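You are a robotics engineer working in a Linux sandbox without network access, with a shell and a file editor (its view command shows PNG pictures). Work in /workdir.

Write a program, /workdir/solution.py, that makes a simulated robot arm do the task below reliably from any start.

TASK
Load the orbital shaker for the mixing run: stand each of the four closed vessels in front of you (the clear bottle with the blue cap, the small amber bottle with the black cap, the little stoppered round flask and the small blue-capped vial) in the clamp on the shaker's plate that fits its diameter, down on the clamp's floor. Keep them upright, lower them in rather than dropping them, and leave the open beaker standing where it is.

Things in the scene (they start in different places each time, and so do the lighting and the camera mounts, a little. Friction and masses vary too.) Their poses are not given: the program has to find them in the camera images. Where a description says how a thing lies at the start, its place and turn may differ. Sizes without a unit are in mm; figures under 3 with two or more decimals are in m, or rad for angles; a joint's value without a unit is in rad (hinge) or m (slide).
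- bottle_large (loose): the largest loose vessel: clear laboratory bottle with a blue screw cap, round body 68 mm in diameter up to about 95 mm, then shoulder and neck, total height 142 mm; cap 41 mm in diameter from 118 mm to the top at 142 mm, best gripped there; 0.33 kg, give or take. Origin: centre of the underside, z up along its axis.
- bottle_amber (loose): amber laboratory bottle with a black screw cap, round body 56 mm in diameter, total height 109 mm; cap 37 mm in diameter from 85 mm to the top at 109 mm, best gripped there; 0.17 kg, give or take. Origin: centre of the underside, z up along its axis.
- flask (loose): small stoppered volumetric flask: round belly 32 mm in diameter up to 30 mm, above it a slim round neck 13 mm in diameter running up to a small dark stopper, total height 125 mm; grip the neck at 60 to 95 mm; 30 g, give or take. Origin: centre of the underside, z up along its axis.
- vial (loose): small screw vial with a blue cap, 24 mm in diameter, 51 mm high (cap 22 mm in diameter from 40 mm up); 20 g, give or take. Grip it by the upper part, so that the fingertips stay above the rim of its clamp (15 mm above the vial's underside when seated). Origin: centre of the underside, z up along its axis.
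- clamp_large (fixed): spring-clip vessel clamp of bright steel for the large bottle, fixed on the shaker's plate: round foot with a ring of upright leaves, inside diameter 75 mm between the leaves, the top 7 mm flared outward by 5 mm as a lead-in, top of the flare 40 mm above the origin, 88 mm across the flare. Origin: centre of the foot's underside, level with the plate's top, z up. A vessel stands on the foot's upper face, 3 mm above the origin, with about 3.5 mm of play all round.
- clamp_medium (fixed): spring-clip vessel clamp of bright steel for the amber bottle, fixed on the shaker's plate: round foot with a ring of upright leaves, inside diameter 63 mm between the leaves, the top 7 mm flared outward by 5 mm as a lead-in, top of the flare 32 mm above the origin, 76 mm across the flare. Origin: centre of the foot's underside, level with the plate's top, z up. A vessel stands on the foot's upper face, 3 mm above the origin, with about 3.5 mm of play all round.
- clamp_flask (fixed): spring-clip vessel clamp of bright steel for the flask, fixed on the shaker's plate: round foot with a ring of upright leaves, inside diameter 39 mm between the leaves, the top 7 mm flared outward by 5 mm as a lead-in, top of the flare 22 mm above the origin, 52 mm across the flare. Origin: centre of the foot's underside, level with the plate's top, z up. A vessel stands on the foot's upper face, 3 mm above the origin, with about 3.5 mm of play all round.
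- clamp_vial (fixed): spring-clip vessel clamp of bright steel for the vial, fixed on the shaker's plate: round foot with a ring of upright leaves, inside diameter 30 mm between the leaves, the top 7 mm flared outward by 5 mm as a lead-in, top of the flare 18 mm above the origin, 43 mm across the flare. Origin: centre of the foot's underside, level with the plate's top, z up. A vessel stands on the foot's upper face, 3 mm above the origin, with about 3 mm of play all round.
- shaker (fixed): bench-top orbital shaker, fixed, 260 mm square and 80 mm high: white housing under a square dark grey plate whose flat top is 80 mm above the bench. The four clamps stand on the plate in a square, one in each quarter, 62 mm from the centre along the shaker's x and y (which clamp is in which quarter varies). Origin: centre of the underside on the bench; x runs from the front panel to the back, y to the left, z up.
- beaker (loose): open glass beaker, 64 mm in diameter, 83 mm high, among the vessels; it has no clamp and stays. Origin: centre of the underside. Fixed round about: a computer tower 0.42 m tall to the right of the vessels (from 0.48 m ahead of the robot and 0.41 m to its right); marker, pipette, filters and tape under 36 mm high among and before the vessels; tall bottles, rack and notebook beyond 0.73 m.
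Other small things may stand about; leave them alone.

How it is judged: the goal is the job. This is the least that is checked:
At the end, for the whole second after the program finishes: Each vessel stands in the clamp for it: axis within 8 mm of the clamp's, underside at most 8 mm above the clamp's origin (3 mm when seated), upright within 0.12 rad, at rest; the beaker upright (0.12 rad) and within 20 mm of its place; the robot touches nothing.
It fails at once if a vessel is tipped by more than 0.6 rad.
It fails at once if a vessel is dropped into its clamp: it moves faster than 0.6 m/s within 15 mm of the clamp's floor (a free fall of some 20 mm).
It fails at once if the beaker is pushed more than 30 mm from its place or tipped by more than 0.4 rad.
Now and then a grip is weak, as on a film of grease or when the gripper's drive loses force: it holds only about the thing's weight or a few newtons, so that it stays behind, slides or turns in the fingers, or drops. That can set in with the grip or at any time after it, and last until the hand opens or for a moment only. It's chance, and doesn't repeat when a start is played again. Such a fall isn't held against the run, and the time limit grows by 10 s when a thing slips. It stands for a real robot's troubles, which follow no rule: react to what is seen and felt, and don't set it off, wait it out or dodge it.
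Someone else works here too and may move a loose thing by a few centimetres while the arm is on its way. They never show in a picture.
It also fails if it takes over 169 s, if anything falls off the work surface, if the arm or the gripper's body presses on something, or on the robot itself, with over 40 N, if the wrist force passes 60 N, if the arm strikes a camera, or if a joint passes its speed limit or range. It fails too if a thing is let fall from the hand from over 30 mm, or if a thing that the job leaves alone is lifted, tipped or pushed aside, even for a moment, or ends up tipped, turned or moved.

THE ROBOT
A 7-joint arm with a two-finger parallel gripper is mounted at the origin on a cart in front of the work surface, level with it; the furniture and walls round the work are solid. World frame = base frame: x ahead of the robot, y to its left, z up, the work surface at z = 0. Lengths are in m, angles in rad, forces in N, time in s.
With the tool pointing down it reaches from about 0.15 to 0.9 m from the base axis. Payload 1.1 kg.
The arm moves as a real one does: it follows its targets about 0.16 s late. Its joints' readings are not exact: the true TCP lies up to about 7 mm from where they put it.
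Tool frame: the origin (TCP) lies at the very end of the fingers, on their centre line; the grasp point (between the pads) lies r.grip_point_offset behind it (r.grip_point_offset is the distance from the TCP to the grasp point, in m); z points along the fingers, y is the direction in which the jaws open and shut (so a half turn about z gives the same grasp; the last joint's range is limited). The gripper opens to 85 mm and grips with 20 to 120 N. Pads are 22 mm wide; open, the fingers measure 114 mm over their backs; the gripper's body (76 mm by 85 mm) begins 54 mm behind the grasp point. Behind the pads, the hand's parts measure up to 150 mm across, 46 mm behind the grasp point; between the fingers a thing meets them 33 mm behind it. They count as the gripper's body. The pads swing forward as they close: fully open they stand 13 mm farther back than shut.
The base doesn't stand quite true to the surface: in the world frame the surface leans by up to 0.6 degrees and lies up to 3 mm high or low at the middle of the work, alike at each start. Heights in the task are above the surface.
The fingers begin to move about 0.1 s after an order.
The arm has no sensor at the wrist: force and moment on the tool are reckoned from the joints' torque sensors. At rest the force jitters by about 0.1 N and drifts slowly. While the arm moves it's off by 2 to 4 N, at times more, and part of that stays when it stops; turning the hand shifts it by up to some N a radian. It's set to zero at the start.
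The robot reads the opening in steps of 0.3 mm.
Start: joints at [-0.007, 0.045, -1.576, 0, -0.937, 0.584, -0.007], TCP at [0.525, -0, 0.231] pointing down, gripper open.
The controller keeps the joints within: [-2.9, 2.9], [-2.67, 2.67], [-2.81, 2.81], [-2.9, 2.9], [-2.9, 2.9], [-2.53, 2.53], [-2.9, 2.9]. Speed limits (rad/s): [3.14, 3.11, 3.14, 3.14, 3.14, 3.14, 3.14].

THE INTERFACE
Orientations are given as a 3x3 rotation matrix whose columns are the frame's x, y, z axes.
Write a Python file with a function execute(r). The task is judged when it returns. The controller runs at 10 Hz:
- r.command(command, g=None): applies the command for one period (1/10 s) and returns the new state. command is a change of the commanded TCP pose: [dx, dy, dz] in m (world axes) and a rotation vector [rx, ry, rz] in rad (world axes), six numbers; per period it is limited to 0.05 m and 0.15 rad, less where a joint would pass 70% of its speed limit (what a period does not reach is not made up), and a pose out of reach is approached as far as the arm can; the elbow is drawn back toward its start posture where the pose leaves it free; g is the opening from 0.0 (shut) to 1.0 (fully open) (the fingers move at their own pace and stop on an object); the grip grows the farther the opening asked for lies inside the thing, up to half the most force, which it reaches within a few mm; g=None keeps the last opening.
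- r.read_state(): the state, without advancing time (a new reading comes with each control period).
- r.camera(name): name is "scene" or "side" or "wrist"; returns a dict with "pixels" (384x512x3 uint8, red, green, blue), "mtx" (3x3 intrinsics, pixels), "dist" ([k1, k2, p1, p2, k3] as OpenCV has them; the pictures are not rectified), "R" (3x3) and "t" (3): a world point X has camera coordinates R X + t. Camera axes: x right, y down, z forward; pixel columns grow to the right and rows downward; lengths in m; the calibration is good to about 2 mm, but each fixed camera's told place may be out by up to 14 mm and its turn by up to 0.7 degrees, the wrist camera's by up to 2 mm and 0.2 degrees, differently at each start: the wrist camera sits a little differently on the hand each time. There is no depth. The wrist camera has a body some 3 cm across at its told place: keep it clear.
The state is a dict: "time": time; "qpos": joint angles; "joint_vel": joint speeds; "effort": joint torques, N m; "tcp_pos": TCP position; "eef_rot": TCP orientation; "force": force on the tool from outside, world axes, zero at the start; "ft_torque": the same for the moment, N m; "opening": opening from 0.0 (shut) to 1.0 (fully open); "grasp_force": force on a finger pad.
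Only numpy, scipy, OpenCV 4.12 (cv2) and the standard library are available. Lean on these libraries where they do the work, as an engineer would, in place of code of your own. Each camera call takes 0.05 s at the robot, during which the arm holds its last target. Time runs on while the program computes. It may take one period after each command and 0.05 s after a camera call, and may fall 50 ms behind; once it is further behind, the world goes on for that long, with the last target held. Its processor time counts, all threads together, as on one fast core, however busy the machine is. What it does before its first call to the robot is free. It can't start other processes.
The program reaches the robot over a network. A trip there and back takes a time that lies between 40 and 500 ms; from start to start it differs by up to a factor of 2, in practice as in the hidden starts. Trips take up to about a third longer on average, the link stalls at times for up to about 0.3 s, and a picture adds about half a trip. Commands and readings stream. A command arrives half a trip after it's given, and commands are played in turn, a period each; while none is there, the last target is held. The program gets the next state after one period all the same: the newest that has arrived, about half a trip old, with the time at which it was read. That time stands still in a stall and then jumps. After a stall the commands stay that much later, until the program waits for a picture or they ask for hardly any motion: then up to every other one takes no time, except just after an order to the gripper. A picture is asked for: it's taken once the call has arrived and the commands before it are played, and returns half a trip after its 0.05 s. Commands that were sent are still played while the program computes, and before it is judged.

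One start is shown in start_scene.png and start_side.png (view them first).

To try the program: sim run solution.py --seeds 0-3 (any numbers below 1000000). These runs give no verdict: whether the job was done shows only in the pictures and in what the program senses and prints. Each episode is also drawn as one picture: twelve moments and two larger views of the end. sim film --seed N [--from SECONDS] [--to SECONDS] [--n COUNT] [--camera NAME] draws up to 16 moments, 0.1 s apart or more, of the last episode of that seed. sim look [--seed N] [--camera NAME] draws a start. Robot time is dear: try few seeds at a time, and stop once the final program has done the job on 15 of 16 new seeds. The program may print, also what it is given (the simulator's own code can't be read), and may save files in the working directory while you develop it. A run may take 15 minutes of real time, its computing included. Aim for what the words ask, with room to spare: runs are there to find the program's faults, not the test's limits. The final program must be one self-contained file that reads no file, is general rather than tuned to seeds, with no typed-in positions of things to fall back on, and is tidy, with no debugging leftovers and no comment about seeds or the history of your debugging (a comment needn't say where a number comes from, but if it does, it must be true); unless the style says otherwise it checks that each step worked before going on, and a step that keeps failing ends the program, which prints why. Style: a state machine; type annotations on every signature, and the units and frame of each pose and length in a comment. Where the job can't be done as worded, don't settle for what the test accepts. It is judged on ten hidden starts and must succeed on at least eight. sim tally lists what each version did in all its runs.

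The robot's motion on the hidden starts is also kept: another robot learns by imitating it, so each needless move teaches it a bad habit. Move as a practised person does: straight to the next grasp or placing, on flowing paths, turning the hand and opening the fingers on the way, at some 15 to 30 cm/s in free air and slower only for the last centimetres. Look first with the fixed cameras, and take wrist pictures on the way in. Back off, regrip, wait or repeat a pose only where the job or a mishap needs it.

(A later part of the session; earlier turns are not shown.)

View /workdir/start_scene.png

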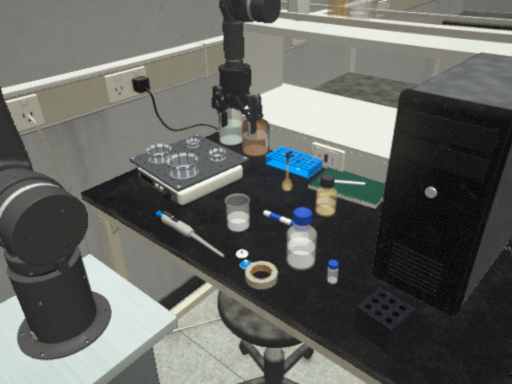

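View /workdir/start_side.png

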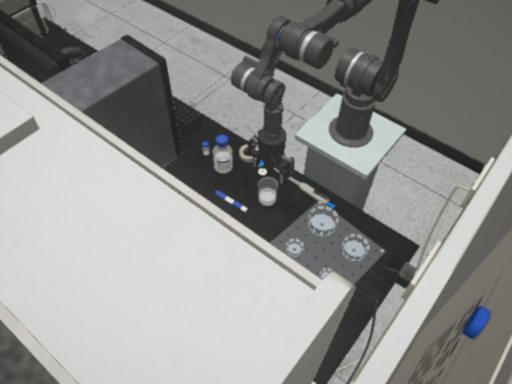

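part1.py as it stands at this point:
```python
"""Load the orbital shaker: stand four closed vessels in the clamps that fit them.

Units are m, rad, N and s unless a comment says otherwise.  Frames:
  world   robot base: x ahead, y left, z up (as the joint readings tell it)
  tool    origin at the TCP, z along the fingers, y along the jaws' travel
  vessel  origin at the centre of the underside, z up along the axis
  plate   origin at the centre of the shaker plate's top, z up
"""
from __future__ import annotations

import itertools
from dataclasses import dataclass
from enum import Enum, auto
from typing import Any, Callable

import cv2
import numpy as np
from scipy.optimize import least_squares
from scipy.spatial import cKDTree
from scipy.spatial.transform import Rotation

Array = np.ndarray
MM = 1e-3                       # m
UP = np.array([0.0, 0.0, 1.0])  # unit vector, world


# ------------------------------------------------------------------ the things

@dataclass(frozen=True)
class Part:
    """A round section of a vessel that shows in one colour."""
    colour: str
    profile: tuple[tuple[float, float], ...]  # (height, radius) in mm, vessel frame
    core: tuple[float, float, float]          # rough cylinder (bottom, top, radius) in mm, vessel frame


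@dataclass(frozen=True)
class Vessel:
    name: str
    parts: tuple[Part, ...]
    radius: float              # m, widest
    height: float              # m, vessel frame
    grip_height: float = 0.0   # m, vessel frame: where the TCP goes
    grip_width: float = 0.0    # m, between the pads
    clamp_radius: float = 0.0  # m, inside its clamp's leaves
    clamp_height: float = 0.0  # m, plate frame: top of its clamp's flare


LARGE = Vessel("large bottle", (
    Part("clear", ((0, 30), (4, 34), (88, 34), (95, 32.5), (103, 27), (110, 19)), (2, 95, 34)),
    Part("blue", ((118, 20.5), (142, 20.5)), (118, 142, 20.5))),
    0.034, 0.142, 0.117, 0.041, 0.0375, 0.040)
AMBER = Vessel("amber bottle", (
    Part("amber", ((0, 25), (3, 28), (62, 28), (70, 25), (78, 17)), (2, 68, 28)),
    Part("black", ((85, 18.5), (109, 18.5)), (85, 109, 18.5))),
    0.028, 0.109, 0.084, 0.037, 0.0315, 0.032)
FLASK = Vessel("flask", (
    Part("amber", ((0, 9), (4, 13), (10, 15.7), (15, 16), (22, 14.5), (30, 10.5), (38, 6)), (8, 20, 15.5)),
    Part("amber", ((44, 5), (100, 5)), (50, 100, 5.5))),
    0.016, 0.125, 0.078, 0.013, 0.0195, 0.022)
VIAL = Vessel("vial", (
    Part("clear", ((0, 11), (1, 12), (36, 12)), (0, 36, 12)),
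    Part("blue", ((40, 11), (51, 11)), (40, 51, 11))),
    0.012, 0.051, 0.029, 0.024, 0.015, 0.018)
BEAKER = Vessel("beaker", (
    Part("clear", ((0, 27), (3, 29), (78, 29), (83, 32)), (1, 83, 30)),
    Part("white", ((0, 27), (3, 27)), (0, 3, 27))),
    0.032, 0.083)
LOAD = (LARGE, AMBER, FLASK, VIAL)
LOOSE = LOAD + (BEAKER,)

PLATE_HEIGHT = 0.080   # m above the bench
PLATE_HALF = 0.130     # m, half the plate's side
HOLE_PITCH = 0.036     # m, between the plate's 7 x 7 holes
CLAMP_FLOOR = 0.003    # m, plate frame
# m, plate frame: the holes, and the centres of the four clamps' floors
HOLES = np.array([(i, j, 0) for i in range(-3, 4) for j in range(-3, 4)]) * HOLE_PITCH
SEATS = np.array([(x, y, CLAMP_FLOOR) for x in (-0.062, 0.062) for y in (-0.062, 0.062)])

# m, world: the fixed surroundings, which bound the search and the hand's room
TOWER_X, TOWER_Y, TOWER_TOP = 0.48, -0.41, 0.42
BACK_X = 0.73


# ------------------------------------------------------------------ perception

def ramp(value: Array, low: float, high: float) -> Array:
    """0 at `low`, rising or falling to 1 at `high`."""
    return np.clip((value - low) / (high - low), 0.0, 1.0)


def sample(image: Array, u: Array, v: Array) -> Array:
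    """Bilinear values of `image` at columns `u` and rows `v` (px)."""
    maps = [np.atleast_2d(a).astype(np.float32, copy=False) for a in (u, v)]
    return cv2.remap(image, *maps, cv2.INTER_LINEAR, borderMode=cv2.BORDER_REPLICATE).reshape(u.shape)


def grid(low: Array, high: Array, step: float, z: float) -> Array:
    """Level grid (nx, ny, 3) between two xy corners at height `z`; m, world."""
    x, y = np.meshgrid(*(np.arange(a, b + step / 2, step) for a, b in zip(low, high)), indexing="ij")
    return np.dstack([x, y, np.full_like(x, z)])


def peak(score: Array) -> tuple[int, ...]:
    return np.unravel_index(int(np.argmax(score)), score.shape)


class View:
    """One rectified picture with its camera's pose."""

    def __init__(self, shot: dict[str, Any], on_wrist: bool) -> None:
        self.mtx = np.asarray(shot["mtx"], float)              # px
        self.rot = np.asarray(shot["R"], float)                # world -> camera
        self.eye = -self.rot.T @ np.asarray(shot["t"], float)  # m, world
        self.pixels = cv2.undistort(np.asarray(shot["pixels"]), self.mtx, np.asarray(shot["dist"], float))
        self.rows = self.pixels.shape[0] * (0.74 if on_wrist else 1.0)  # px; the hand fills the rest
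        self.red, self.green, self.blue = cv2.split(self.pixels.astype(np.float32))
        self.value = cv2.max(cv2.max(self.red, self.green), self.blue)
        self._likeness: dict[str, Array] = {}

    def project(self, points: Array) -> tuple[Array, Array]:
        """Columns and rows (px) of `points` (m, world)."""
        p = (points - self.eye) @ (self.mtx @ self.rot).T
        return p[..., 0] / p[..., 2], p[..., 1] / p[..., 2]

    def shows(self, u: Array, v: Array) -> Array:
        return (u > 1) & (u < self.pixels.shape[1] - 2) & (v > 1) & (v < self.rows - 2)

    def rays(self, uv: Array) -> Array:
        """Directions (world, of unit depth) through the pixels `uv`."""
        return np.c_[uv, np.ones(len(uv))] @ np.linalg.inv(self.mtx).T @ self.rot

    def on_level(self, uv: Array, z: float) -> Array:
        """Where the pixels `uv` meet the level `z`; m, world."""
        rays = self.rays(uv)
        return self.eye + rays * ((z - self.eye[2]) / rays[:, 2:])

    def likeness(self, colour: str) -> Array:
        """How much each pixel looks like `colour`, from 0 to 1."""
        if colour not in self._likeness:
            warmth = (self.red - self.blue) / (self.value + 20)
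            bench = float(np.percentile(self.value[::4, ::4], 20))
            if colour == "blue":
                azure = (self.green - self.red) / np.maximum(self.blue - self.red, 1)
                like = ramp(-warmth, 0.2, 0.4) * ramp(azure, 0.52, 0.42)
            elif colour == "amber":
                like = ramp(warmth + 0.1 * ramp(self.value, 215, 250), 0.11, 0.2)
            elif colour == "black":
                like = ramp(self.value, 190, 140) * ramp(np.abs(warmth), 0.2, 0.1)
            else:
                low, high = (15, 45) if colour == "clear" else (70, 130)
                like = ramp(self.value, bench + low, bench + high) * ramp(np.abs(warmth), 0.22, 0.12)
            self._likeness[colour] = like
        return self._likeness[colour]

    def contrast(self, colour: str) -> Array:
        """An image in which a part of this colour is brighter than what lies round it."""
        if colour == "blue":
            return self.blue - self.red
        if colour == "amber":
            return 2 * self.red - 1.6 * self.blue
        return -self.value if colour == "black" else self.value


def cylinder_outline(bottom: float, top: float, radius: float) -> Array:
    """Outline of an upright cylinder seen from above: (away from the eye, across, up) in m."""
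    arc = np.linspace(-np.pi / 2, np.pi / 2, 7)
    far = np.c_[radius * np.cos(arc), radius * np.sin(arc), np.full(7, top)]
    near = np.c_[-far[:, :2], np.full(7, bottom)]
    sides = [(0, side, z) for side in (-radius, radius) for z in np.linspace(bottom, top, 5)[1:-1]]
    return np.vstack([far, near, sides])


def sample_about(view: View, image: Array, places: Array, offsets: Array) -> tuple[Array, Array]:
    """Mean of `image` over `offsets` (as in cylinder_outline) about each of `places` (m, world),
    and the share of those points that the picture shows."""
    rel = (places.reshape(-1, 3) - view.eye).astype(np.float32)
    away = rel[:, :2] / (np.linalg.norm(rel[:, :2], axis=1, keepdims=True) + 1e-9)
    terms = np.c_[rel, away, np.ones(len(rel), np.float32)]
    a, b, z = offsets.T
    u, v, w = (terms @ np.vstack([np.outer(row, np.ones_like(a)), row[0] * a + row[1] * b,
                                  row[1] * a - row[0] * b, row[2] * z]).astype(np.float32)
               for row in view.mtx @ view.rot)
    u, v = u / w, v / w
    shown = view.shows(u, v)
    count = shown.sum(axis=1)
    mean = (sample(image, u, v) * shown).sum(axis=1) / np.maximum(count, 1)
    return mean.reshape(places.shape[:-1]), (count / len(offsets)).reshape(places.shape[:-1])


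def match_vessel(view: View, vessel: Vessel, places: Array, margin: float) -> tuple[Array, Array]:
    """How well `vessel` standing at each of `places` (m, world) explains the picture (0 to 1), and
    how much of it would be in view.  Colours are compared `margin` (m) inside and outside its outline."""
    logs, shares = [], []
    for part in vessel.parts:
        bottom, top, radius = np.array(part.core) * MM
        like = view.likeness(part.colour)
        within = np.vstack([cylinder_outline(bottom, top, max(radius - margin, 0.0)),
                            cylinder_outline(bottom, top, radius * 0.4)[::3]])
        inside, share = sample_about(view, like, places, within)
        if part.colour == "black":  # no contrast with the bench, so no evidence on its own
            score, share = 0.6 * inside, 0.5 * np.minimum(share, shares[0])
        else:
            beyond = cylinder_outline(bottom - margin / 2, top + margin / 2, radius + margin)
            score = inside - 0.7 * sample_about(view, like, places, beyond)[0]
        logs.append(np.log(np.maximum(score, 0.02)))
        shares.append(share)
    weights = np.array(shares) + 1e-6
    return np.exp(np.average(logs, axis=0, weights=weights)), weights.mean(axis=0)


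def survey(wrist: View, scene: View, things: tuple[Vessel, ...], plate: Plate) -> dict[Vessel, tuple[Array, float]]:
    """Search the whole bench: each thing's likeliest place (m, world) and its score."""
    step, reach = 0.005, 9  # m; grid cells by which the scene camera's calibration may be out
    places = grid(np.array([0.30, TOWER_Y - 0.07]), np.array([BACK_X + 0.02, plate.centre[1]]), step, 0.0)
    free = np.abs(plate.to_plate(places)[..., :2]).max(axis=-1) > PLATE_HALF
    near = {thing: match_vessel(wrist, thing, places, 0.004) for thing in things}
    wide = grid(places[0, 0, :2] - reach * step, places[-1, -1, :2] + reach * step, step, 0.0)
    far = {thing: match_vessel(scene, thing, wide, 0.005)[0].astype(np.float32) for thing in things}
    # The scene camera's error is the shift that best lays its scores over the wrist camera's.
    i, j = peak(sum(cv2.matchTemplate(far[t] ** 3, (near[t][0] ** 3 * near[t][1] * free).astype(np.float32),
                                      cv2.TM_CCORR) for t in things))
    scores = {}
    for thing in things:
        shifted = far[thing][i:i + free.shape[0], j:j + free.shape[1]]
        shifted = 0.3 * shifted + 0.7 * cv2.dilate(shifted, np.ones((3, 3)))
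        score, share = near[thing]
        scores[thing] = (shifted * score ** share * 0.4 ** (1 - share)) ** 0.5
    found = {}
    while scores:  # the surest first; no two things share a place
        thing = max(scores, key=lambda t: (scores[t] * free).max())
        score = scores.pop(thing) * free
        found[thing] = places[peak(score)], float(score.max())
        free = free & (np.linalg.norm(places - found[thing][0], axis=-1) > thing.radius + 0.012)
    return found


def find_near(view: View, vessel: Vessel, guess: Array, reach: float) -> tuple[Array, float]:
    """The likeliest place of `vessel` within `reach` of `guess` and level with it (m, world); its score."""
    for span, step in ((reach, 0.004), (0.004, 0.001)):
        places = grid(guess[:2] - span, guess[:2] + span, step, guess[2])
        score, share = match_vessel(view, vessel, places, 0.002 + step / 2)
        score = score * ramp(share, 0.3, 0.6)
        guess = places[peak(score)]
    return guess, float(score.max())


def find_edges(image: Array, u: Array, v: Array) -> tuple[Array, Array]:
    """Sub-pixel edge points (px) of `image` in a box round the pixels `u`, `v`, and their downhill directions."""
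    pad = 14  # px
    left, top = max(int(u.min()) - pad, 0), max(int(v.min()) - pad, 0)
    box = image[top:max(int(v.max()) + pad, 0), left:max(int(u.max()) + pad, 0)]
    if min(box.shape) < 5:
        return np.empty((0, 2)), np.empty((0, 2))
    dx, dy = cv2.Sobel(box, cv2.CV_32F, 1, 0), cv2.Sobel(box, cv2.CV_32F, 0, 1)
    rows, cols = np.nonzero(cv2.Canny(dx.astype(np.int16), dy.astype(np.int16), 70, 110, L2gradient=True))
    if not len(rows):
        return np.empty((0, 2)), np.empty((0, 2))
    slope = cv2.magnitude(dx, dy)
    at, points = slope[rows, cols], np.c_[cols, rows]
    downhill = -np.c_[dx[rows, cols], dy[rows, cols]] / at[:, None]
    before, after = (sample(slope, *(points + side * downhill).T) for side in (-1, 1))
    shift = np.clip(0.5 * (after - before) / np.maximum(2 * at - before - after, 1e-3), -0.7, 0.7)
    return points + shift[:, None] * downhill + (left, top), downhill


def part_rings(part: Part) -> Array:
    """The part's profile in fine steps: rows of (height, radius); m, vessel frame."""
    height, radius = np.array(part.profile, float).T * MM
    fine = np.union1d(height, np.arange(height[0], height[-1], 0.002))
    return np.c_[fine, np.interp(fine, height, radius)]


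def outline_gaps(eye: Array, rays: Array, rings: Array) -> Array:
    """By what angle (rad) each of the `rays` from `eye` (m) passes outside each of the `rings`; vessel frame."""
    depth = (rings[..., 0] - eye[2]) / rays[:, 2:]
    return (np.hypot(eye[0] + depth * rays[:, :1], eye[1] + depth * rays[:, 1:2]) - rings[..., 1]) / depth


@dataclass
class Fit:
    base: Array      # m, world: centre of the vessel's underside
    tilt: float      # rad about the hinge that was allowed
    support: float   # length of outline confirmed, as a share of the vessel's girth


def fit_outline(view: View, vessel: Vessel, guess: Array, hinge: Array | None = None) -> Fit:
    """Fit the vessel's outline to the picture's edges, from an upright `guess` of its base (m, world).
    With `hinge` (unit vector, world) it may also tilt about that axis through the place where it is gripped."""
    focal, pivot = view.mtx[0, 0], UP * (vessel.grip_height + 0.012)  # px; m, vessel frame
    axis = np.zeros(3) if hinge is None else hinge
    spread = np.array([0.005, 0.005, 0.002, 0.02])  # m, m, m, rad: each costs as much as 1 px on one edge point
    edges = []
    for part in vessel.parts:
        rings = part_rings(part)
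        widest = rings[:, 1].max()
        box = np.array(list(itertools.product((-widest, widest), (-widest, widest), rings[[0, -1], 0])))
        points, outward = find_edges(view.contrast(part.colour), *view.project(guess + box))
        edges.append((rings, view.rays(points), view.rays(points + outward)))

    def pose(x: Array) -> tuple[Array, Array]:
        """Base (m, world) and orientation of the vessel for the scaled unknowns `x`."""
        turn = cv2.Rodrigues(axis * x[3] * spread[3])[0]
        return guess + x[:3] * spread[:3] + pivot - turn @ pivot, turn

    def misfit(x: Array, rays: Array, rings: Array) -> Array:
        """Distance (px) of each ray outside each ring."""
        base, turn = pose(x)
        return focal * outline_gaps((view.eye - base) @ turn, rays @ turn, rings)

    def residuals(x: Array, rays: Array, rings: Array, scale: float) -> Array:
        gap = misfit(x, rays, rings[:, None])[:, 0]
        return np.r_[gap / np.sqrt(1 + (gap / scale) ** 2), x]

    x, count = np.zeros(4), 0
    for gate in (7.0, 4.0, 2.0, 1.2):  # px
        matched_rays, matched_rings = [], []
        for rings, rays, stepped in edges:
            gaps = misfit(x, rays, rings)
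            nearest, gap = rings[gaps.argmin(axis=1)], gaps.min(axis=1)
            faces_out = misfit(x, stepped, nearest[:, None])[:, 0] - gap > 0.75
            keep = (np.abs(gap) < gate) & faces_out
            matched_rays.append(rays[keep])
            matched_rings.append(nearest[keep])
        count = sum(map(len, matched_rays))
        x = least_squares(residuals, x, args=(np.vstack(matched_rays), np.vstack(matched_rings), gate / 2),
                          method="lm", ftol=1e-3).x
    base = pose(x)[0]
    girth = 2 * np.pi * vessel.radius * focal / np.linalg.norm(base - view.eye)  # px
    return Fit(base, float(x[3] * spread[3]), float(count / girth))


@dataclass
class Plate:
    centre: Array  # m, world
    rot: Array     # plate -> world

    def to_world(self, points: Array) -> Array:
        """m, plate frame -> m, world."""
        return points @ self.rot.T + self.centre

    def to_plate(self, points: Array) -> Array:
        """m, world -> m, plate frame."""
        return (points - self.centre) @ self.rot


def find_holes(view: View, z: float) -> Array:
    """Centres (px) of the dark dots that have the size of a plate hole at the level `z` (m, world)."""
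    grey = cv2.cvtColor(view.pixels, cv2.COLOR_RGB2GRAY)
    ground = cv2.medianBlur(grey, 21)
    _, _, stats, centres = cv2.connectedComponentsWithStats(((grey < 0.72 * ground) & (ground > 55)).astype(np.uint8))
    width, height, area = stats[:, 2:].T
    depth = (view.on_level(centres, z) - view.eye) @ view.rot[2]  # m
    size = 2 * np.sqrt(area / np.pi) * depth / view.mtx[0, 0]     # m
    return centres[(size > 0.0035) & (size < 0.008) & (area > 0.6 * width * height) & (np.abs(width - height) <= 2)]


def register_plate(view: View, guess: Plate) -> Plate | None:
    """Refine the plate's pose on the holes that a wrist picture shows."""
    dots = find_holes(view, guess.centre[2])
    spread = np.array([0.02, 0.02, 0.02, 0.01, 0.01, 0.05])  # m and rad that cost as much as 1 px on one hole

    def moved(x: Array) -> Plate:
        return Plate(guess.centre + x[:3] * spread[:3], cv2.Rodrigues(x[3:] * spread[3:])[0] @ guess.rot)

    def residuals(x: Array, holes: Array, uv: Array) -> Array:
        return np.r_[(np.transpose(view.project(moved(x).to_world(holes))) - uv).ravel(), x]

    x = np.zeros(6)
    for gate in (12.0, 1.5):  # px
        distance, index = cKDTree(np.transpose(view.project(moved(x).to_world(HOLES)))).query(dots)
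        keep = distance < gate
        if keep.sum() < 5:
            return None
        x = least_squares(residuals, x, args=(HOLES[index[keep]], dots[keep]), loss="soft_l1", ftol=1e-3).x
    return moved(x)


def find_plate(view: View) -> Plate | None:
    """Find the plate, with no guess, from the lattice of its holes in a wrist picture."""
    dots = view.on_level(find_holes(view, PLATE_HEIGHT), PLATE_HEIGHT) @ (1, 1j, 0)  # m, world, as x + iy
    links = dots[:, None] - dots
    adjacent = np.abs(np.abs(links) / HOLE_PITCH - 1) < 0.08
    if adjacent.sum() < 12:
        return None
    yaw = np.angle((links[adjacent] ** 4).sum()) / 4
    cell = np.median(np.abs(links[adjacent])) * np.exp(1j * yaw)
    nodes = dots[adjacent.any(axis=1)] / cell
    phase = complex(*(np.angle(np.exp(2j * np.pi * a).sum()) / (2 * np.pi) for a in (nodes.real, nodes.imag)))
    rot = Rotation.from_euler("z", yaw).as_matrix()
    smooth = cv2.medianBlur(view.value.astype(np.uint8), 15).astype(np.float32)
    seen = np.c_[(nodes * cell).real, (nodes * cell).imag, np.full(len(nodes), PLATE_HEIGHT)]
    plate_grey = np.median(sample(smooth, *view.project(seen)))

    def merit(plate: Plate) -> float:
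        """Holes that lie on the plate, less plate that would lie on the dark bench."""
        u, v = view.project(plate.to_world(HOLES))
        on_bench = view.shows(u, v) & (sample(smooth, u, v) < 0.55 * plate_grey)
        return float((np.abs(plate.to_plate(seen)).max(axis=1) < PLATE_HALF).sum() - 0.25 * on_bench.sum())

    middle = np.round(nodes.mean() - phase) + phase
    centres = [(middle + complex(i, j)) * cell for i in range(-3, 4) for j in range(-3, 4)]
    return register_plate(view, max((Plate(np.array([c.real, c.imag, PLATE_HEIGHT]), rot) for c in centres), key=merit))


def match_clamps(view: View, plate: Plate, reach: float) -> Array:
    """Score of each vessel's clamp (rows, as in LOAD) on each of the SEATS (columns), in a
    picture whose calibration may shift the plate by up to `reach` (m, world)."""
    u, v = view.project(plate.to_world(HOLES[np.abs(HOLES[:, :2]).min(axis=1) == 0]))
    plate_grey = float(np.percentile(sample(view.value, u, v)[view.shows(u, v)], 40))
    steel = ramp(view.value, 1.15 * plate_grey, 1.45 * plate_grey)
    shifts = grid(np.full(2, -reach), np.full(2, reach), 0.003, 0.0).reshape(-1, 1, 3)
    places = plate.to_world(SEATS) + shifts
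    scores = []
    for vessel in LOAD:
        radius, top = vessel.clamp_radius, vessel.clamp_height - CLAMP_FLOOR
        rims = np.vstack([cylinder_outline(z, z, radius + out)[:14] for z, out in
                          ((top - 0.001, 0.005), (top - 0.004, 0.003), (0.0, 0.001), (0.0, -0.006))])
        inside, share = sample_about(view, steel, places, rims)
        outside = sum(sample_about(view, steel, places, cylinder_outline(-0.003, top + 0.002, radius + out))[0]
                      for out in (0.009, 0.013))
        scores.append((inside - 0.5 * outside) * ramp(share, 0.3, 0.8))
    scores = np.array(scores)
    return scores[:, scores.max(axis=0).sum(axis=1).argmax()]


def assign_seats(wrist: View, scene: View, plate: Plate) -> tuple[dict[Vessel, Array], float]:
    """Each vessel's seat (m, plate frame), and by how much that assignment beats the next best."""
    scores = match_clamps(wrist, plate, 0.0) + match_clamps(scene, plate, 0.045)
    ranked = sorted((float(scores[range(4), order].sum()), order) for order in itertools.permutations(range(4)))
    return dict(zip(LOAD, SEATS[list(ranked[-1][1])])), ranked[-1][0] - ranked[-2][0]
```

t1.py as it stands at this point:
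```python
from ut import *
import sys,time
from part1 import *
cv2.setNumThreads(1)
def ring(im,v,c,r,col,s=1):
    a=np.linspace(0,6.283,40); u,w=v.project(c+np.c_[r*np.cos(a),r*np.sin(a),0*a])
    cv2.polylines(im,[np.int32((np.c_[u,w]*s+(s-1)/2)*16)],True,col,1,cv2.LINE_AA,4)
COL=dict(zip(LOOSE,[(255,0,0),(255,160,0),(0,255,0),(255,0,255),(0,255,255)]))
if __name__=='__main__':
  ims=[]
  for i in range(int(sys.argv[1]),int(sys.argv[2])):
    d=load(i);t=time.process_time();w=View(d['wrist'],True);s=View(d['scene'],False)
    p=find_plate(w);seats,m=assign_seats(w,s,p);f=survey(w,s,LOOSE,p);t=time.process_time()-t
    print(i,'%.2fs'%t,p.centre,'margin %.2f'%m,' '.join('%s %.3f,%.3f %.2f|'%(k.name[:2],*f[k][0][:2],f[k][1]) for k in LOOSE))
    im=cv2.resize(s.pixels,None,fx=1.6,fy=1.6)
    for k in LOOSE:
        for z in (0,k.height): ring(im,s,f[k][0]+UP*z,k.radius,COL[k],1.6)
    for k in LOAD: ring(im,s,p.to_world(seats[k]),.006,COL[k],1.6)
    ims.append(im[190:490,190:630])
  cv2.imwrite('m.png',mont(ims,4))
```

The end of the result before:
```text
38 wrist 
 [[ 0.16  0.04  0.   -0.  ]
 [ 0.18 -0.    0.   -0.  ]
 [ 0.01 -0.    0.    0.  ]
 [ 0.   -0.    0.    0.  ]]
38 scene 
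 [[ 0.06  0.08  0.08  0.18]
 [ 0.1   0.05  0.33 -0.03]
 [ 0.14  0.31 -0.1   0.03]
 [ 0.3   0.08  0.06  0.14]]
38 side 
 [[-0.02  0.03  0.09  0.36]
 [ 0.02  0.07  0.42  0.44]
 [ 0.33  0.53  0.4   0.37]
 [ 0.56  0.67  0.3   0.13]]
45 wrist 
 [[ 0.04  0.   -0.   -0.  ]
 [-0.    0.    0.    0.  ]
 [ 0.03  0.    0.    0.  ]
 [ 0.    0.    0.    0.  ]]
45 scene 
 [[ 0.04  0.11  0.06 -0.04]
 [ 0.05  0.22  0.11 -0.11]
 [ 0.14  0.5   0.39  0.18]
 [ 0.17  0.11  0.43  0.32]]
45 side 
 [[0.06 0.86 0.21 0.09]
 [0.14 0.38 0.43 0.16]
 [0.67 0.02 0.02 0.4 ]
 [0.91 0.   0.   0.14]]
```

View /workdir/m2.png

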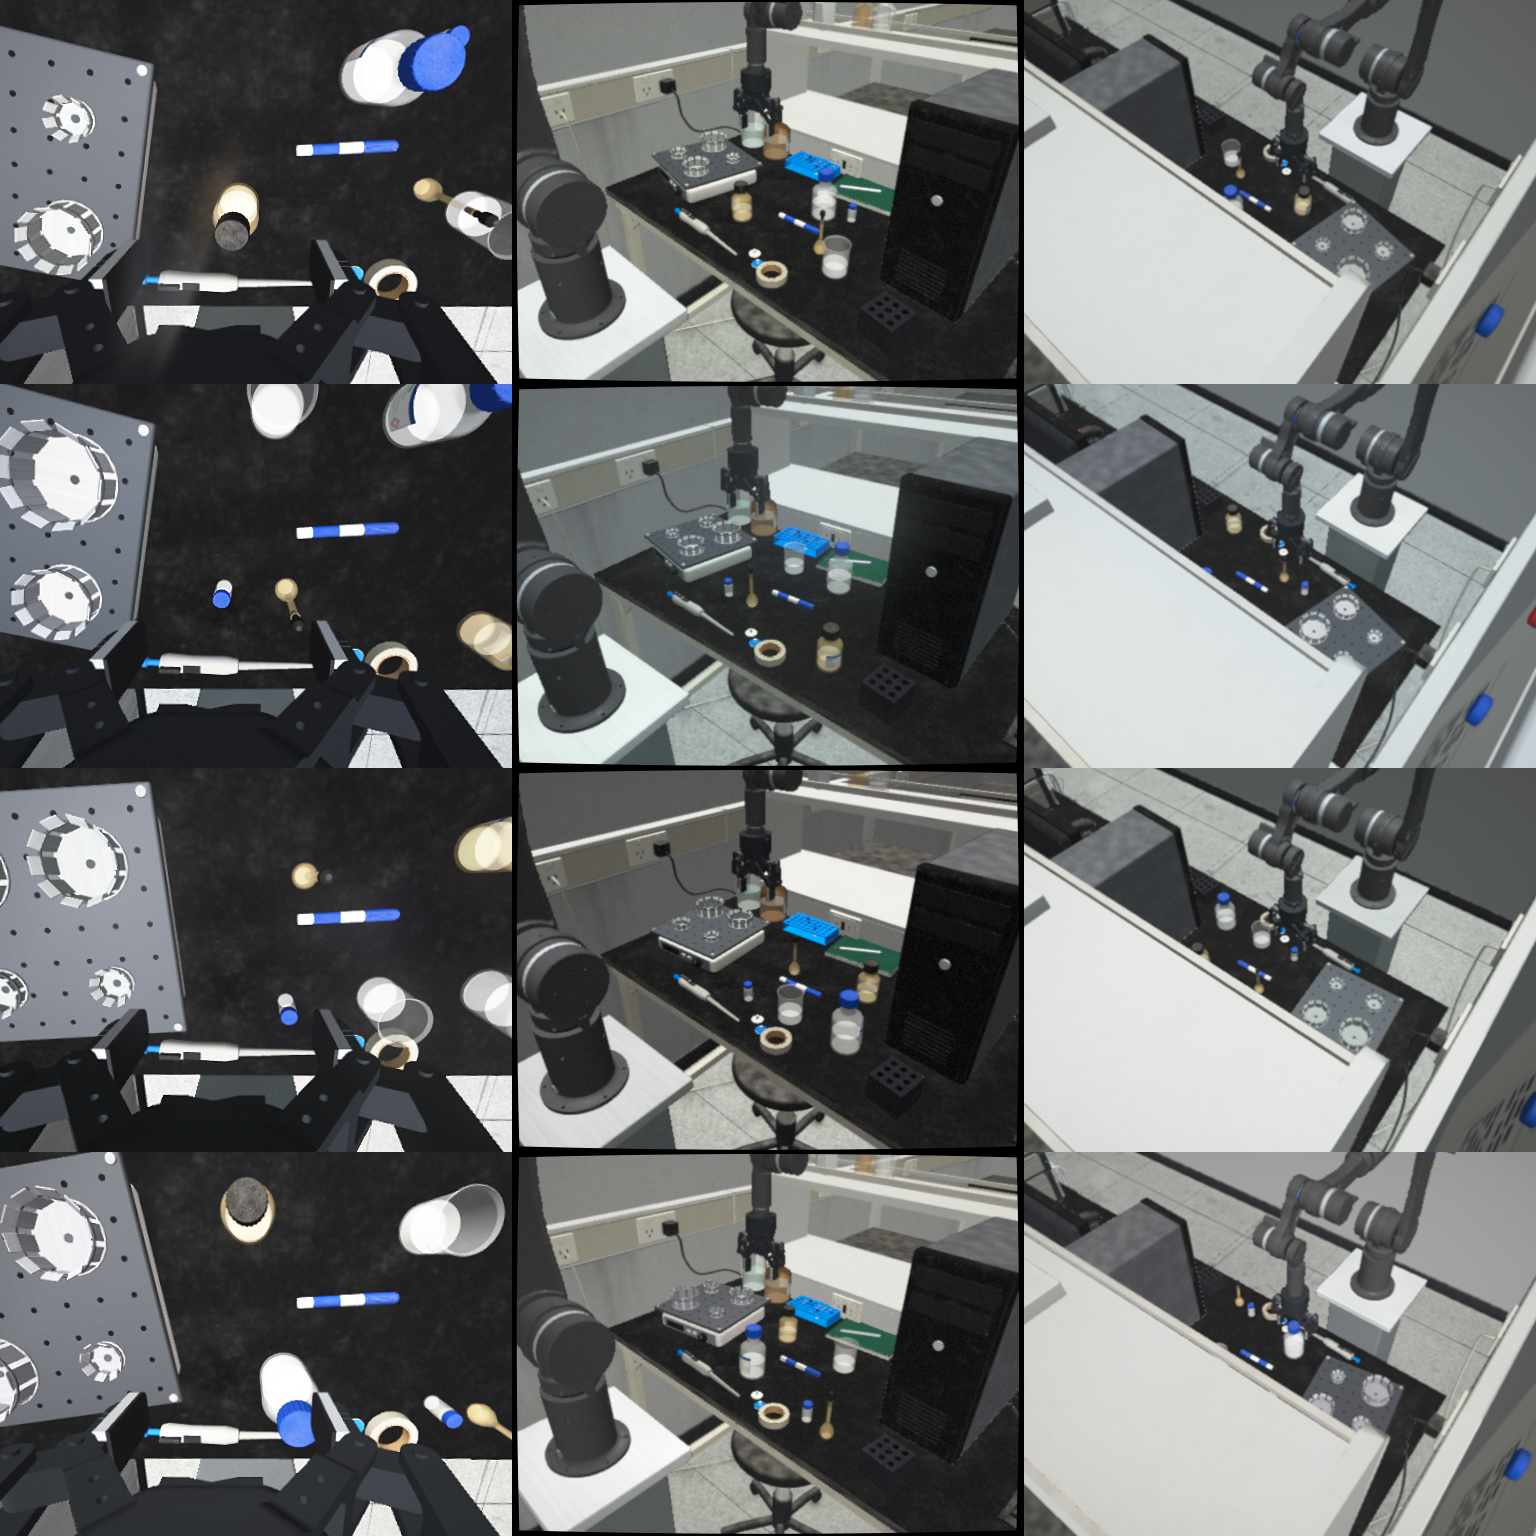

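```bash
cd /workdir; cat > ed.py <<'E'
def sub(f,*pairs):
    s=open(f).read()
    for a,b in zip(pairs[::2],pairs[1::2]):
        assert s.count(a)==1,(s.count(a),a)
        s=s.replace(a,b)
    open(f,'w').write(s)
def block(f,a,b,new):
    s=open(f).read(); i=s.index(a); j=s.index(b,i+1) if b else len(s)
    open(f,'w').write(s[:i]+new+s[j:])
E
python3 - <<'E'
from ed import *
f='part1.py'
sub(f,'''        self.red, self.green, self.blue = cv2.split(self.pixels.astype(np.float32))
''','''        few = self.pixels[::6, ::6].reshape(-1, 3).astype(np.float32)
        greys = few[(few.min(axis=1) > 150) & (few.max(axis=1) < 250) & (np.ptp(few, axis=1) < 35)]
        white = np.median(greys / greys.mean(axis=1, keepdims=True), axis=0) if len(greys) > 20 else np.ones(3)
        self.red, self.green, self.blue = (c / np.float32(w) for c, w in zip(cv2.split(self.pixels), white))
''',
'''like = ramp(warmth + 0.1 * ramp(self.value, 215, 250), 0.11, 0.2)''',
'''like = np.maximum(ramp(warmth, 0.1, 0.18) * ramp(self.value, bench + 5, bench + 25),
                                  ramp(self.value, 225, 245) * ramp(warmth, -0.02, 0.07))  # glare bleaches it''',
'''    u, v = view.project(plate.to_world(HOLES[np.abs(HOLES[:, :2]).min(axis=1) == 0]))
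''','''    bare = HOLES[np.abs(HOLES[:, :2]).min(axis=1) == 0] + (0.008, 0.008, 0.0)  # m, plate frame
    u, v = view.project(plate.to_world(bare))
''',
'''def assign_seats(wrist: View, scene: View, plate''','''def assign_seats(wrist: View, scene: View, plate''',
'''match_clamps(wrist, plate, 0.0) +''','''2 * match_clamps(wrist, plate, 0.0) +''',
"ramp(-warmth, 0.2, 0.4) * ramp(azure, 0.52, 0.42)","ramp(-warmth, 0.18, 0.35) * ramp(azure, 0.52, 0.42)")
block(f,'    logs, shares = [], []','def find_near','''    body = vessel.parts[0]
    probe = cylinder_outline(*np.array(body.core) * (MM, MM, 0.7 * MM))[[3, 7, 10, 13, 15, 18]]
    hint, seen = sample_about(view, view.likeness(body.colour), places, probe)
    scores, likely = np.full(hint.shape, NO_MATCH), hint > 0.15
    if not likely.any():
        return scores, seen
    logs, shares = [], []
    for part in vessel.parts:
        bottom, top, radius = np.array(part.core) * MM
        like = view.likeness(part.colour)
        within = np.vstack([cylinder_outline(bottom, top, max(radius - margin, 0.0)),
                            cylinder_outline(bottom, top, radius * 0.4)[::3]])
        score, share = sample_about(view, like, places[likely], within)
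        if part.colour == "black":  # like the bench, so weak evidence
            share = 0.5 * np.minimum(share, shares[0])
        else:
            beyond = cylinder_outline(bottom - margin / 2, top + margin / 2, radius + margin)
            score = score - 0.7 * sample_about(view, like, places[likely], beyond)[0]
        logs.append(np.log(np.maximum(score, NO_MATCH)))
        shares.append(share)
    weights = np.array(shares) + 1e-6
    scores[likely], seen[likely] = np.exp(np.average(logs, axis=0, weights=weights)), weights.mean(axis=0)
    return scores, seen


def hidden_by(view: View, vessel: Vessel, base: Array, points: Array) -> Array:
    """Whether `vessel`, standing at `base`, hides each of `points` from the camera; m, world."""
    sight = (points - view.eye).reshape(-1, 3)
    rings = np.array([(z, vessel.radius) for z in np.linspace(0.3, 1.0, 8) * vessel.height])
    gaps = outline_gaps(view.eye - base, sight, rings)[:, rings[:, 0] > points[..., 2].max() - base[2]]
    return (gaps < 0).any(axis=1).reshape(points.shape[:-1])


def survey(wrist: View, scene: View, things: tuple[Vessel, ...], plate: Plate,
           slip: tuple[int, ...] | None) -> tuple[dict[Vessel, tuple[Array, float]], tuple[int, ...]]:
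    """Search the whole bench for each thing's likeliest place (m, world) and its score.
    `slip` is the scene camera's error in grid cells; it is measured if not given, and returned."""
    step, reach = 0.005, 9  # m; cells by which the scene camera's calibration may be out
    places = grid(np.array([0.30, TOWER_Y - 0.08]), np.array([BACK_X + 0.03, plate.centre[1]]), step, 0.0)
    wide = grid(places[0, 0, :2] - reach * step, places[-1, -1, :2] + reach * step, step, 0.0)
    free = np.abs(plate.to_plate(places)[..., :2]).max(axis=-1) > PLATE_HALF
    near = {thing: match_vessel(wrist, thing, places, 0.004) for thing in things}
    far = {thing: match_vessel(scene, thing, wide, 0.005)[0].astype(np.float32) for thing in things}
    if slip is None:  # the shift that best lays the scene camera's scores over the wrist camera's
        slip = peak(sum(cv2.matchTemplate(far[t] ** 3, (near[t][0] ** 3 * near[t][1] * free).astype(np.float32),
                                          cv2.TM_CCORR) for t in things))
    evidence = {}
    for thing in things:
        shifted = far[thing][slip[0]:slip[0] + free.shape[0], slip[1]:slip[1] + free.shape[1]]
        shifted = 0.3 * shifted + 0.7 * cv2.dilate(shifted, np.ones((3, 3)))
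        evidence[thing] = [(wrist, *near[thing]), (scene, shifted, np.ones(free.shape))]

    def combined(thing: Vessel) -> Array:
        """Geometric mean over both cameras; where one cannot see, it is neutral."""
        return free * np.sqrt(np.prod([s ** share * 0.4 ** (1 - share) for _, s, share in evidence[thing]], axis=0))

    found = {}
    while evidence:  # the surest first, but the beaker last: the large bottle's body looks like it
        thing = max(evidence, key=lambda t: combined(t).max() - (t is BEAKER))
        score = combined(thing)
        base = places[peak(score)]
        found[thing] = base, float(score.max())
        del evidence[thing]
        free = free & (np.linalg.norm(places - base, axis=-1) > thing.radius + 0.02)
        for other, cameras in evidence.items():
            for view, score, share in cameras:
                share[hidden_by(view, thing, base, places + UP * 0.4 * other.height) & (score < 0.4)] *= 0.3
    return found, slip


''')
sub(f,'''# m, world: the fixed surr''','''NO_MATCH = 0.02  # the lowest score a place can get

# m, world: the fixed surr''')
sub('t1.py','f=survey(w,s,LOOSE,p)','f,sl=survey(w,s,LOOSE,p,None)',"'margin %.2f'%m","'margin %.2f'%m,np.array(sl)-9,''.join(str(int((seats[k][0]>0)*2+(seats[k][1]>0))) for k in LOAD)","p.centre,","")
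E
OMP_NUM_THREADS=1 OPENBLAS_NUM_THREADS=1 python3 t1.py 0 48
```

```text
0 0.20s margin 0.86 [1 0] 1023 la 0.590,-0.020 0.65| am 0.660,-0.145 0.71| fl 0.480,-0.085 0.77| vi 0.435,-0.365 0.64| be 0.465,0.000 0.80|
1 0.19s margin 0.42 [ 0 -1] 3120 la 0.620,-0.275 0.64| am 0.500,0.030 0.74| fl 0.485,-0.340 0.72| vi 0.460,-0.075 0.75| be 0.620,-0.035 0.66|
2 0.18s margin 0.25 [-2  2] 2103 la 0.640,-0.120 0.80| am 0.495,0.020 0.70| fl 0.435,-0.045 0.67| vi 0.455,-0.350 0.66| be 0.585,-0.015 0.73|
3 0.17s margin 0.80 [-1  0] 1302 la 0.665,-0.100 0.66| am 0.640,-0.010 0.65| fl 0.445,-0.035 0.72| vi 0.425,-0.210 0.79| be 0.440,-0.325 0.81|
4 0.18s margin 0.62 [-3  0] 2310 la 0.430,-0.035 0.70| am 0.630,-0.320 0.60| fl 0.610,-0.095 0.70| vi 0.430,-0.170 0.79| be 0.535,0.025 0.61|
5 0.17s margin 0.38 [-1  0] 0231 la 0.630,-0.265 0.62| am 0.695,0.000 0.46| fl 0.455,-0.195 0.78| vi 0.525,-0.005 0.61| be 0.470,-0.110 0.87|
6 0.17s margin 0.52 [2 4] 2013 la 0.675,-0.045 0.62| am 0.430,-0.035 0.73| fl 0.645,-0.205 0.76| vi 0.495,-0.220 0.72| be 0.475,-0.115 0.84|
7 0.17s margin 0.42 [-2 -1] 3102 la 0.620,-0.265 0.65| am 0.475,-0.180 0.72| fl 0.390,-0.325 0.76| vi 0.650,-0.040 0.64| be 0.445,-0.090 0.85|
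8 0.17s margin 0.90 [ 2 -2] 1302 la 0.470,0.005 0.80| am 0.415,-0.400 0.58| fl 0.485,-0.265 0.78| vi 0.640,-0.310 0.63| be 0.620,-0.085 0.73|
9 0.17s margin 0.46 [-1  2] 0213 la 0.435,-0.280 0.70| am 0.615,-0.310 0.63| fl 0.490,-0.145 0.79| vi 0.665,-0.080 0.70| be 0.495,-0.020 0.74|
10 0.17s margin 0.33 [3 2] 1302 la 0.465,-0.175 0.82| am 0.665,-0.010 0.53| fl 0.615,-0.165 0.74| vi 0.460,-0.030 0.76| be 0.455,-0.265 0.80|
11 0.17s margin 1.09 [-4 -2] 1230 la 0.635,-0.260 0.62| am 0.445,-0.265 0.76| fl 0.695,-0.025 0.43| vi 0.480,-0.195 0.74| be 0.460,-0.075 0.88|
12 0.18s margin 0.58 [-1 -1] 0321 la 0.370,-0.355 0.62| am 0.720,0.035 0.52| fl 0.535,0.065 0.68| vi 0.475,-0.245 0.79| be 0.635,-0.225 0.84|
13 0.18s margin 0.65 [0 0] 2013 la 0.650,-0.140 0.76| am 0.430,-0.430 0.59| fl 0.450,0.040 0.76| vi 0.430,-0.210 0.78| be 0.650,-0.250 0.70|
14 0.17s margin 0.67 [0 3] 1032 la 0.630,-0.310 0.63| am 0.665,-0.060 0.57| fl 0.440,-0.130 0.80| vi 0.515,-0.025 0.71| be 0.440,-0.315 0.85|
15 0.17s margin 0.71 [-2 -3] 3012 la 0.625,-0.250 0.65| am 0.435,-0.080 0.72| fl 0.595,0.035 0.66| vi 0.375,-0.345 0.74| be 0.435,-0.185 0.84|
16 0.16s margin 0.62 [-1  0] 0321 la 0.720,-0.010 0.52| am 0.390,-0.355 0.64| fl 0.440,-0.140 0.74| vi 0.665,-0.215 0.78| be 0.485,-0.280 0.67|
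17 0.17s margin 0.43 [1 3] 1320 la 0.480,-0.040 0.84| am 0.665,-0.160 0.74| fl 0.655,-0.035 0.61| vi 0.385,-0.390 0.61| be 0.465,-0.195 0.86|
18 0.18s margin 0.75 [ 1 -1] 1302 la 0.395,-0.355 0.65| am 0.680,-0.020 0.57| fl 0.490,-0.150 0.71| vi 0.665,-0.195 0.76| be 0.450,-0.070 0.83|
19 0.17s margin 0.87 [-5  0] 3012 la 0.630,-0.155 0.72| am 0.470,0.010 0.70| fl 0.495,-0.240 0.74| vi 0.725,-0.075 0.42| be 0.460,-0.315 0.79|
20 0.17s margin 1.04 [ 2 -1] 1023 la 0.640,-0.300 0.63| am 0.420,-0.350 0.64| fl 0.625,-0.085 0.74| vi 0.435,-0.050 0.77| be 0.480,-0.175 0.88|
21 0.17s margin 0.49 [3 2] 1023 la 0.440,-0.070 0.69| am 0.460,-0.355 0.65| fl 0.610,-0.185 0.77| vi 0.510,-0.020 0.48| be 0.685,-0.040 0.67|
22 0.18s margin 0.79 [-6 -2] 3012 la 0.465,-0.045 0.79| am 0.640,-0.250 0.71| fl 0.435,-0.245 0.80| vi 0.660,-0.025 0.63| be 0.450,-0.320 0.75|
23 0.17s margin 0.87 [0 0] 1203 la 0.620,-0.090 0.76| am 0.470,-0.155 0.71| fl 0.435,-0.420 0.58| vi 0.430,-0.090 0.68| be 0.595,0.005 0.71|
24 0.18s margin 0.34 [-2  1] 2301 la 0.700,0.000 0.55| am 0.460,-0.190 0.70| fl 0.430,-0.015 0.71| vi 0.370,-0.380 0.63| be 0.625,-0.195 0.88|
25 0.20s margin 0.89 [-4 -5] 3102 la 0.450,-0.075 0.65| am 0.365,-0.350 0.61| fl 0.640,-0.265 0.75| vi 0.415,-0.275 0.78| be 0.655,-0.080 0.74|
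26 0.18s margin 0.99 [-3  2] 0132 la 0.460,-0.080 0.64| am 0.625,-0.135 0.71| fl 0.495,0.025 0.69| vi 0.480,-0.200 0.74| be 0.625,-0.240 0.85|
27 0.19s margin 0.85 [-1  1] 1203 la 0.445,-0.205 0.77| am 0.450,-0.105 0.71| fl 0.610,-0.315 0.71| vi 0.685,-0.085 0.74| be 0.455,-0.005 0.85|
28 0.18s margin 0.13 [-4  0] 2031 la 0.680,-0.195 0.64| am 0.405,-0.335 0.62| fl 0.475,-0.055 0.80| vi 0.470,0.030 0.75| be 0.685,-0.040 0.66|
29 0.18s margin 1.27 [ 3 -2] 3012 la 0.455,-0.245 0.79| am 0.650,-0.310 0.65| fl 0.450,-0.350 0.72| vi 0.675,0.055 0.73| be 0.455,-0.010 0.83|
30 0.18s margin 1.34 [ 0 -1] 2103 la 0.410,-0.315 0.64| am 0.675,-0.180 0.72| fl 0.600,-0.150 0.77| vi 0.480,-0.040 0.72| be 0.465,-0.140 0.87|
31 0.17s margin 0.98 [-1  2] 3210 la 0.455,-0.010 0.84| am 0.440,-0.315 0.71| fl 0.680,-0.255 0.70| vi 0.450,-0.090 0.79| be 0.655,-0.025 0.68|
32 0.18s margin 0.48 [-3 -2] 3102 la 0.445,-0.325 0.65| am 0.640,-0.045 0.65| fl 0.480,-0.210 0.76| vi 0.695,-0.105 0.68| be 0.465,-0.065 0.89|
33 0.18s margin 0.42 [-2 -4] 3102 la 0.470,-0.115 0.77| am 0.660,-0.170 0.74| fl 0.440,-0.265 0.84| vi 0.505,-0.190 0.73| be 0.695,-0.265 0.66|
34 0.19s margin 0.62 [1 2] 1302 la 0.470,-0.230 0.85| am 0.655,-0.120 0.55| fl 0.445,-0.040 0.75| vi 0.360,-0.340 0.65| be 0.630,-0.220 0.86|
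35 0.18s margin 0.57 [-1 -5] 1032 la 0.495,-0.230 0.73| am 0.445,-0.085 0.72| fl 0.660,-0.175 0.79| vi 0.725,-0.135 0.34| be 0.410,-0.315 0.67|
36 0.18s margin 0.37 [-2  0] 2013 la 0.360,-0.400 0.62| am 0.640,-0.125 0.76| fl 0.650,-0.265 0.76| vi 0.475,0.050 0.72| be 0.465,-0.145 0.89|
37 0.18s margin 0.39 [-1 -3] 0213 la 0.660,-0.290 0.59| am 0.390,-0.370 0.62| fl 0.480,-0.225 0.75| vi 0.455,-0.015 0.75| be 0.610,-0.025 0.74|
38 0.18s margin 0.93 [-2 -2] 3210 la 0.435,-0.345 0.63| am 0.625,-0.290 0.64| fl 0.600,-0.070 0.68| vi 0.425,-0.060 0.77| be 0.430,-0.190 0.84|
39 0.19s margin 1.09 [ 2 -1] 3210 la 0.480,0.005 0.82| am 0.440,-0.395 0.59| fl 0.645,-0.100 0.71| vi 0.635,0.045 0.69| be 0.475,-0.165 0.89|
40 0.17s margin 0.55 [4 4] 2103 la 0.660,-0.120 0.70| am 0.445,-0.085 0.72| fl 0.475,-0.200 0.79| vi 0.385,-0.340 0.76| be 0.615,-0.205 0.85|
41 0.17s margin 0.53 [1 0] 0213 la 0.530,-0.265 0.68| am 0.715,0.045 0.54| fl 0.425,-0.240 0.83| vi 0.675,-0.225 0.70| be 0.475,-0.030 0.89|
42 0.18s margin 0.56 [ 1 -1] 3012 la 0.425,-0.285 0.68| am 0.425,-0.390 0.59| fl 0.525,0.025 0.71| vi 0.600,0.040 0.68| be 0.620,-0.240 0.88|
43 0.20s margin 0.45 [3 3] 1032 la 0.400,-0.385 0.62| am 0.625,-0.205 0.71| fl 0.440,0.000 0.75| vi 0.670,-0.125 0.75| be 0.445,-0.155 0.87|
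44 0.18s margin 0.92 [4 1] 1203 la 0.460,-0.130 0.80| am 0.680,-0.140 0.68| fl 0.540,-0.245 0.79| vi 0.480,-0.350 0.64| be 0.620,-0.055 0.68|
45 0.18s margin 0.08 [-2  3] 3210 la 0.440,-0.055 0.75| am 0.645,-0.005 0.69| fl 0.380,-0.345 0.77| vi 0.395,-0.275 0.79| be 0.635,-0.220 0.86|
46 0.18s margin 1.14 [-4 -4] 2301 la 0.660,-0.180 0.68| am 0.435,-0.255 0.75| fl 0.440,-0.385 0.57| vi 0.685,0.030 0.66| be 0.435,-0.015 0.81|
47 0.18s margin 0.67 [1 1] 2031 la 0.485,-0.195 0.84| am 0.455,0.045 0.73| fl 0.360,-0.395 0.62| vi 0.705,-0.045 0.62| be 0.650,-0.175 0.84|
```

```bash
cd /workdir; export OMP_NUM_THREADS=1 OPENBLAS_NUM_THREADS=1; python3 t1.py 0 48 > a.txt; python3 - <<'E'
from ed import *
f='part1.py'
sub(f,"& (score < 0.4)] *= 0.3","& (score < 0.4)] *= 0.08",
"(z, vessel.radius) for z","(z, vessel.radius + 0.008) for z",
"scores.append((inside - 0.5 * outside) * ramp(share, 0.3, 0.8))","scores.append((inside - 0.5 * outside) * ramp(share, 0.3, 0.8) * np.sqrt(radius / LARGE.clamp_radius))",
'''    scores = np.array(scores)
    return scores[:, scores.max(axis=0).sum(axis=1).argmax()]
''','''    return sum(score[:, seats] for score, seats in zip(scores, LAYOUTS.T)).max(axis=0)
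''',
'''Score of each vessel's clamp (rows, as in LOAD) on each of the SEATS (columns), in a
    picture whose calibration may shift the plate by up to `reach` (m, world).''','''Score of each of the LAYOUTS in a picture that may show the plate shifted by up to `reach` (m, world).''',
'''
NO_MATCH =''','''LAYOUTS = np.array(list(itertools.permutations(range(4))))  # which of the SEATS each of LOAD may have

NO_MATCH =''')
block(f,'def assign_seats',None,'''def assign_seats(wrist: View, fixed: list[View], plate: Plate) -> tuple[dict[Vessel, Array], float]:
    """Each vessel's seat (m, plate frame), and by how much that layout beats the next best."""
    scores = 2 * match_clamps(wrist, plate, 0.0) + sum(match_clamps(view, plate, 0.036) for view in fixed)
    second, best = np.argsort(scores)[-2:]
    return dict(zip(LOAD, SEATS[LAYOUTS[best]])), float(scores[best] - scores[second])
''')
sub('t1.py','assign_seats(w,s,p)',"assign_seats(w,[s,View(d['side'],False)],p)")
E
python3 t1.py 0 48 > b.txt; paste <(sed 's/.*] //' a.txt) <(sed 's/.*] //' b.txt) | awk -F'\t' '$1!=$2{print NR-1,$1; print NR-1,$2}'; awk '{printf "%s:%s(%s) ",$1,$4,$2}' b.txt
```

```text
19 3012 la 0.630,-0.155 0.72| am 0.470,0.010 0.70| fl 0.495,-0.240 0.74| vi 0.725,-0.075 0.42| be 0.460,-0.315 0.79|
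19 3012 la 0.630,-0.155 0.72| am 0.470,0.010 0.70| fl 0.495,-0.240 0.74| vi 0.665,-0.220 0.50| be 0.460,-0.315 0.79|
21 1023 la 0.440,-0.070 0.69| am 0.460,-0.355 0.65| fl 0.610,-0.185 0.77| vi 0.510,-0.020 0.48| be 0.685,-0.040 0.67|
21 1023 la 0.440,-0.070 0.69| am 0.460,-0.355 0.65| fl 0.610,-0.185 0.77| vi 0.510,-0.020 0.51| be 0.685,-0.040 0.67|
35 1032 la 0.495,-0.230 0.73| am 0.445,-0.085 0.72| fl 0.660,-0.175 0.79| vi 0.725,-0.135 0.34| be 0.410,-0.315 0.67|
35 1032 la 0.495,-0.230 0.73| am 0.445,-0.085 0.72| fl 0.660,-0.175 0.79| vi 0.655,-0.115 0.46| be 0.410,-0.315 0.67|
45 3210 la 0.440,-0.055 0.75| am 0.645,-0.005 0.69| fl 0.380,-0.345 0.77| vi 0.395,-0.275 0.79| be 0.635,-0.220 0.86|
45 1230 la 0.440,-0.055 0.75| am 0.645,-0.005 0.69| fl 0.380,-0.345 0.77| vi 0.395,-0.275 0.79| be 0.635,-0.220 0.86|
0:1.20(0.20s) 1:1.21(0.19s) 2:0.69(0.18s) 3:0.89(0.17s) 4:0.81(0.17s) 5:0.36(0.18s) 6:0.78(0.18s) 7:0.47(0.18s) 8:1.34(0.17s) 9:0.47(0.17s) 10:0.51(0.18s) 11:1.35(0.17s) 12:1.15(0.17s) 13:0.75(0.17s) 14:0.68(0.17s) 15:0.96(0.17s) 16:0.98(0.16s) 17:1.03(0.16s) 18:1.47(0.17s) 19:0.85(0.17s) 20:1.08(0.19s) 21:0.49(0.17s) 22:0.67(0.17s) 23:0.85(0.18s) 24:0.74(0.18s) 25:0.90(0.18s) 26:0.75(0.17s) 27:1.31(0.18s) 28:0.40(0.19s) 29:1.11(0.18s) 30:1.37(0.20s) 31:1.05(0.18s) 32:0.85(0.19s) 33:0.65(0.18s) 34:0.98(0.18s) 35:0.83(0.19s) 36:0.77(0.18s) 37:0.25(0.20s) 38:0.76(0.18s) 39:1.01(0.19s) 40:0.54(0.18s) 41:0.25(0.18s) 42:1.12(0.20s) 43:0.78(0.17s) 44:1.13(0.17s) 45:0.81(0.17s) 46:0.97(0.17s) 47:0.63(0.18s)
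```

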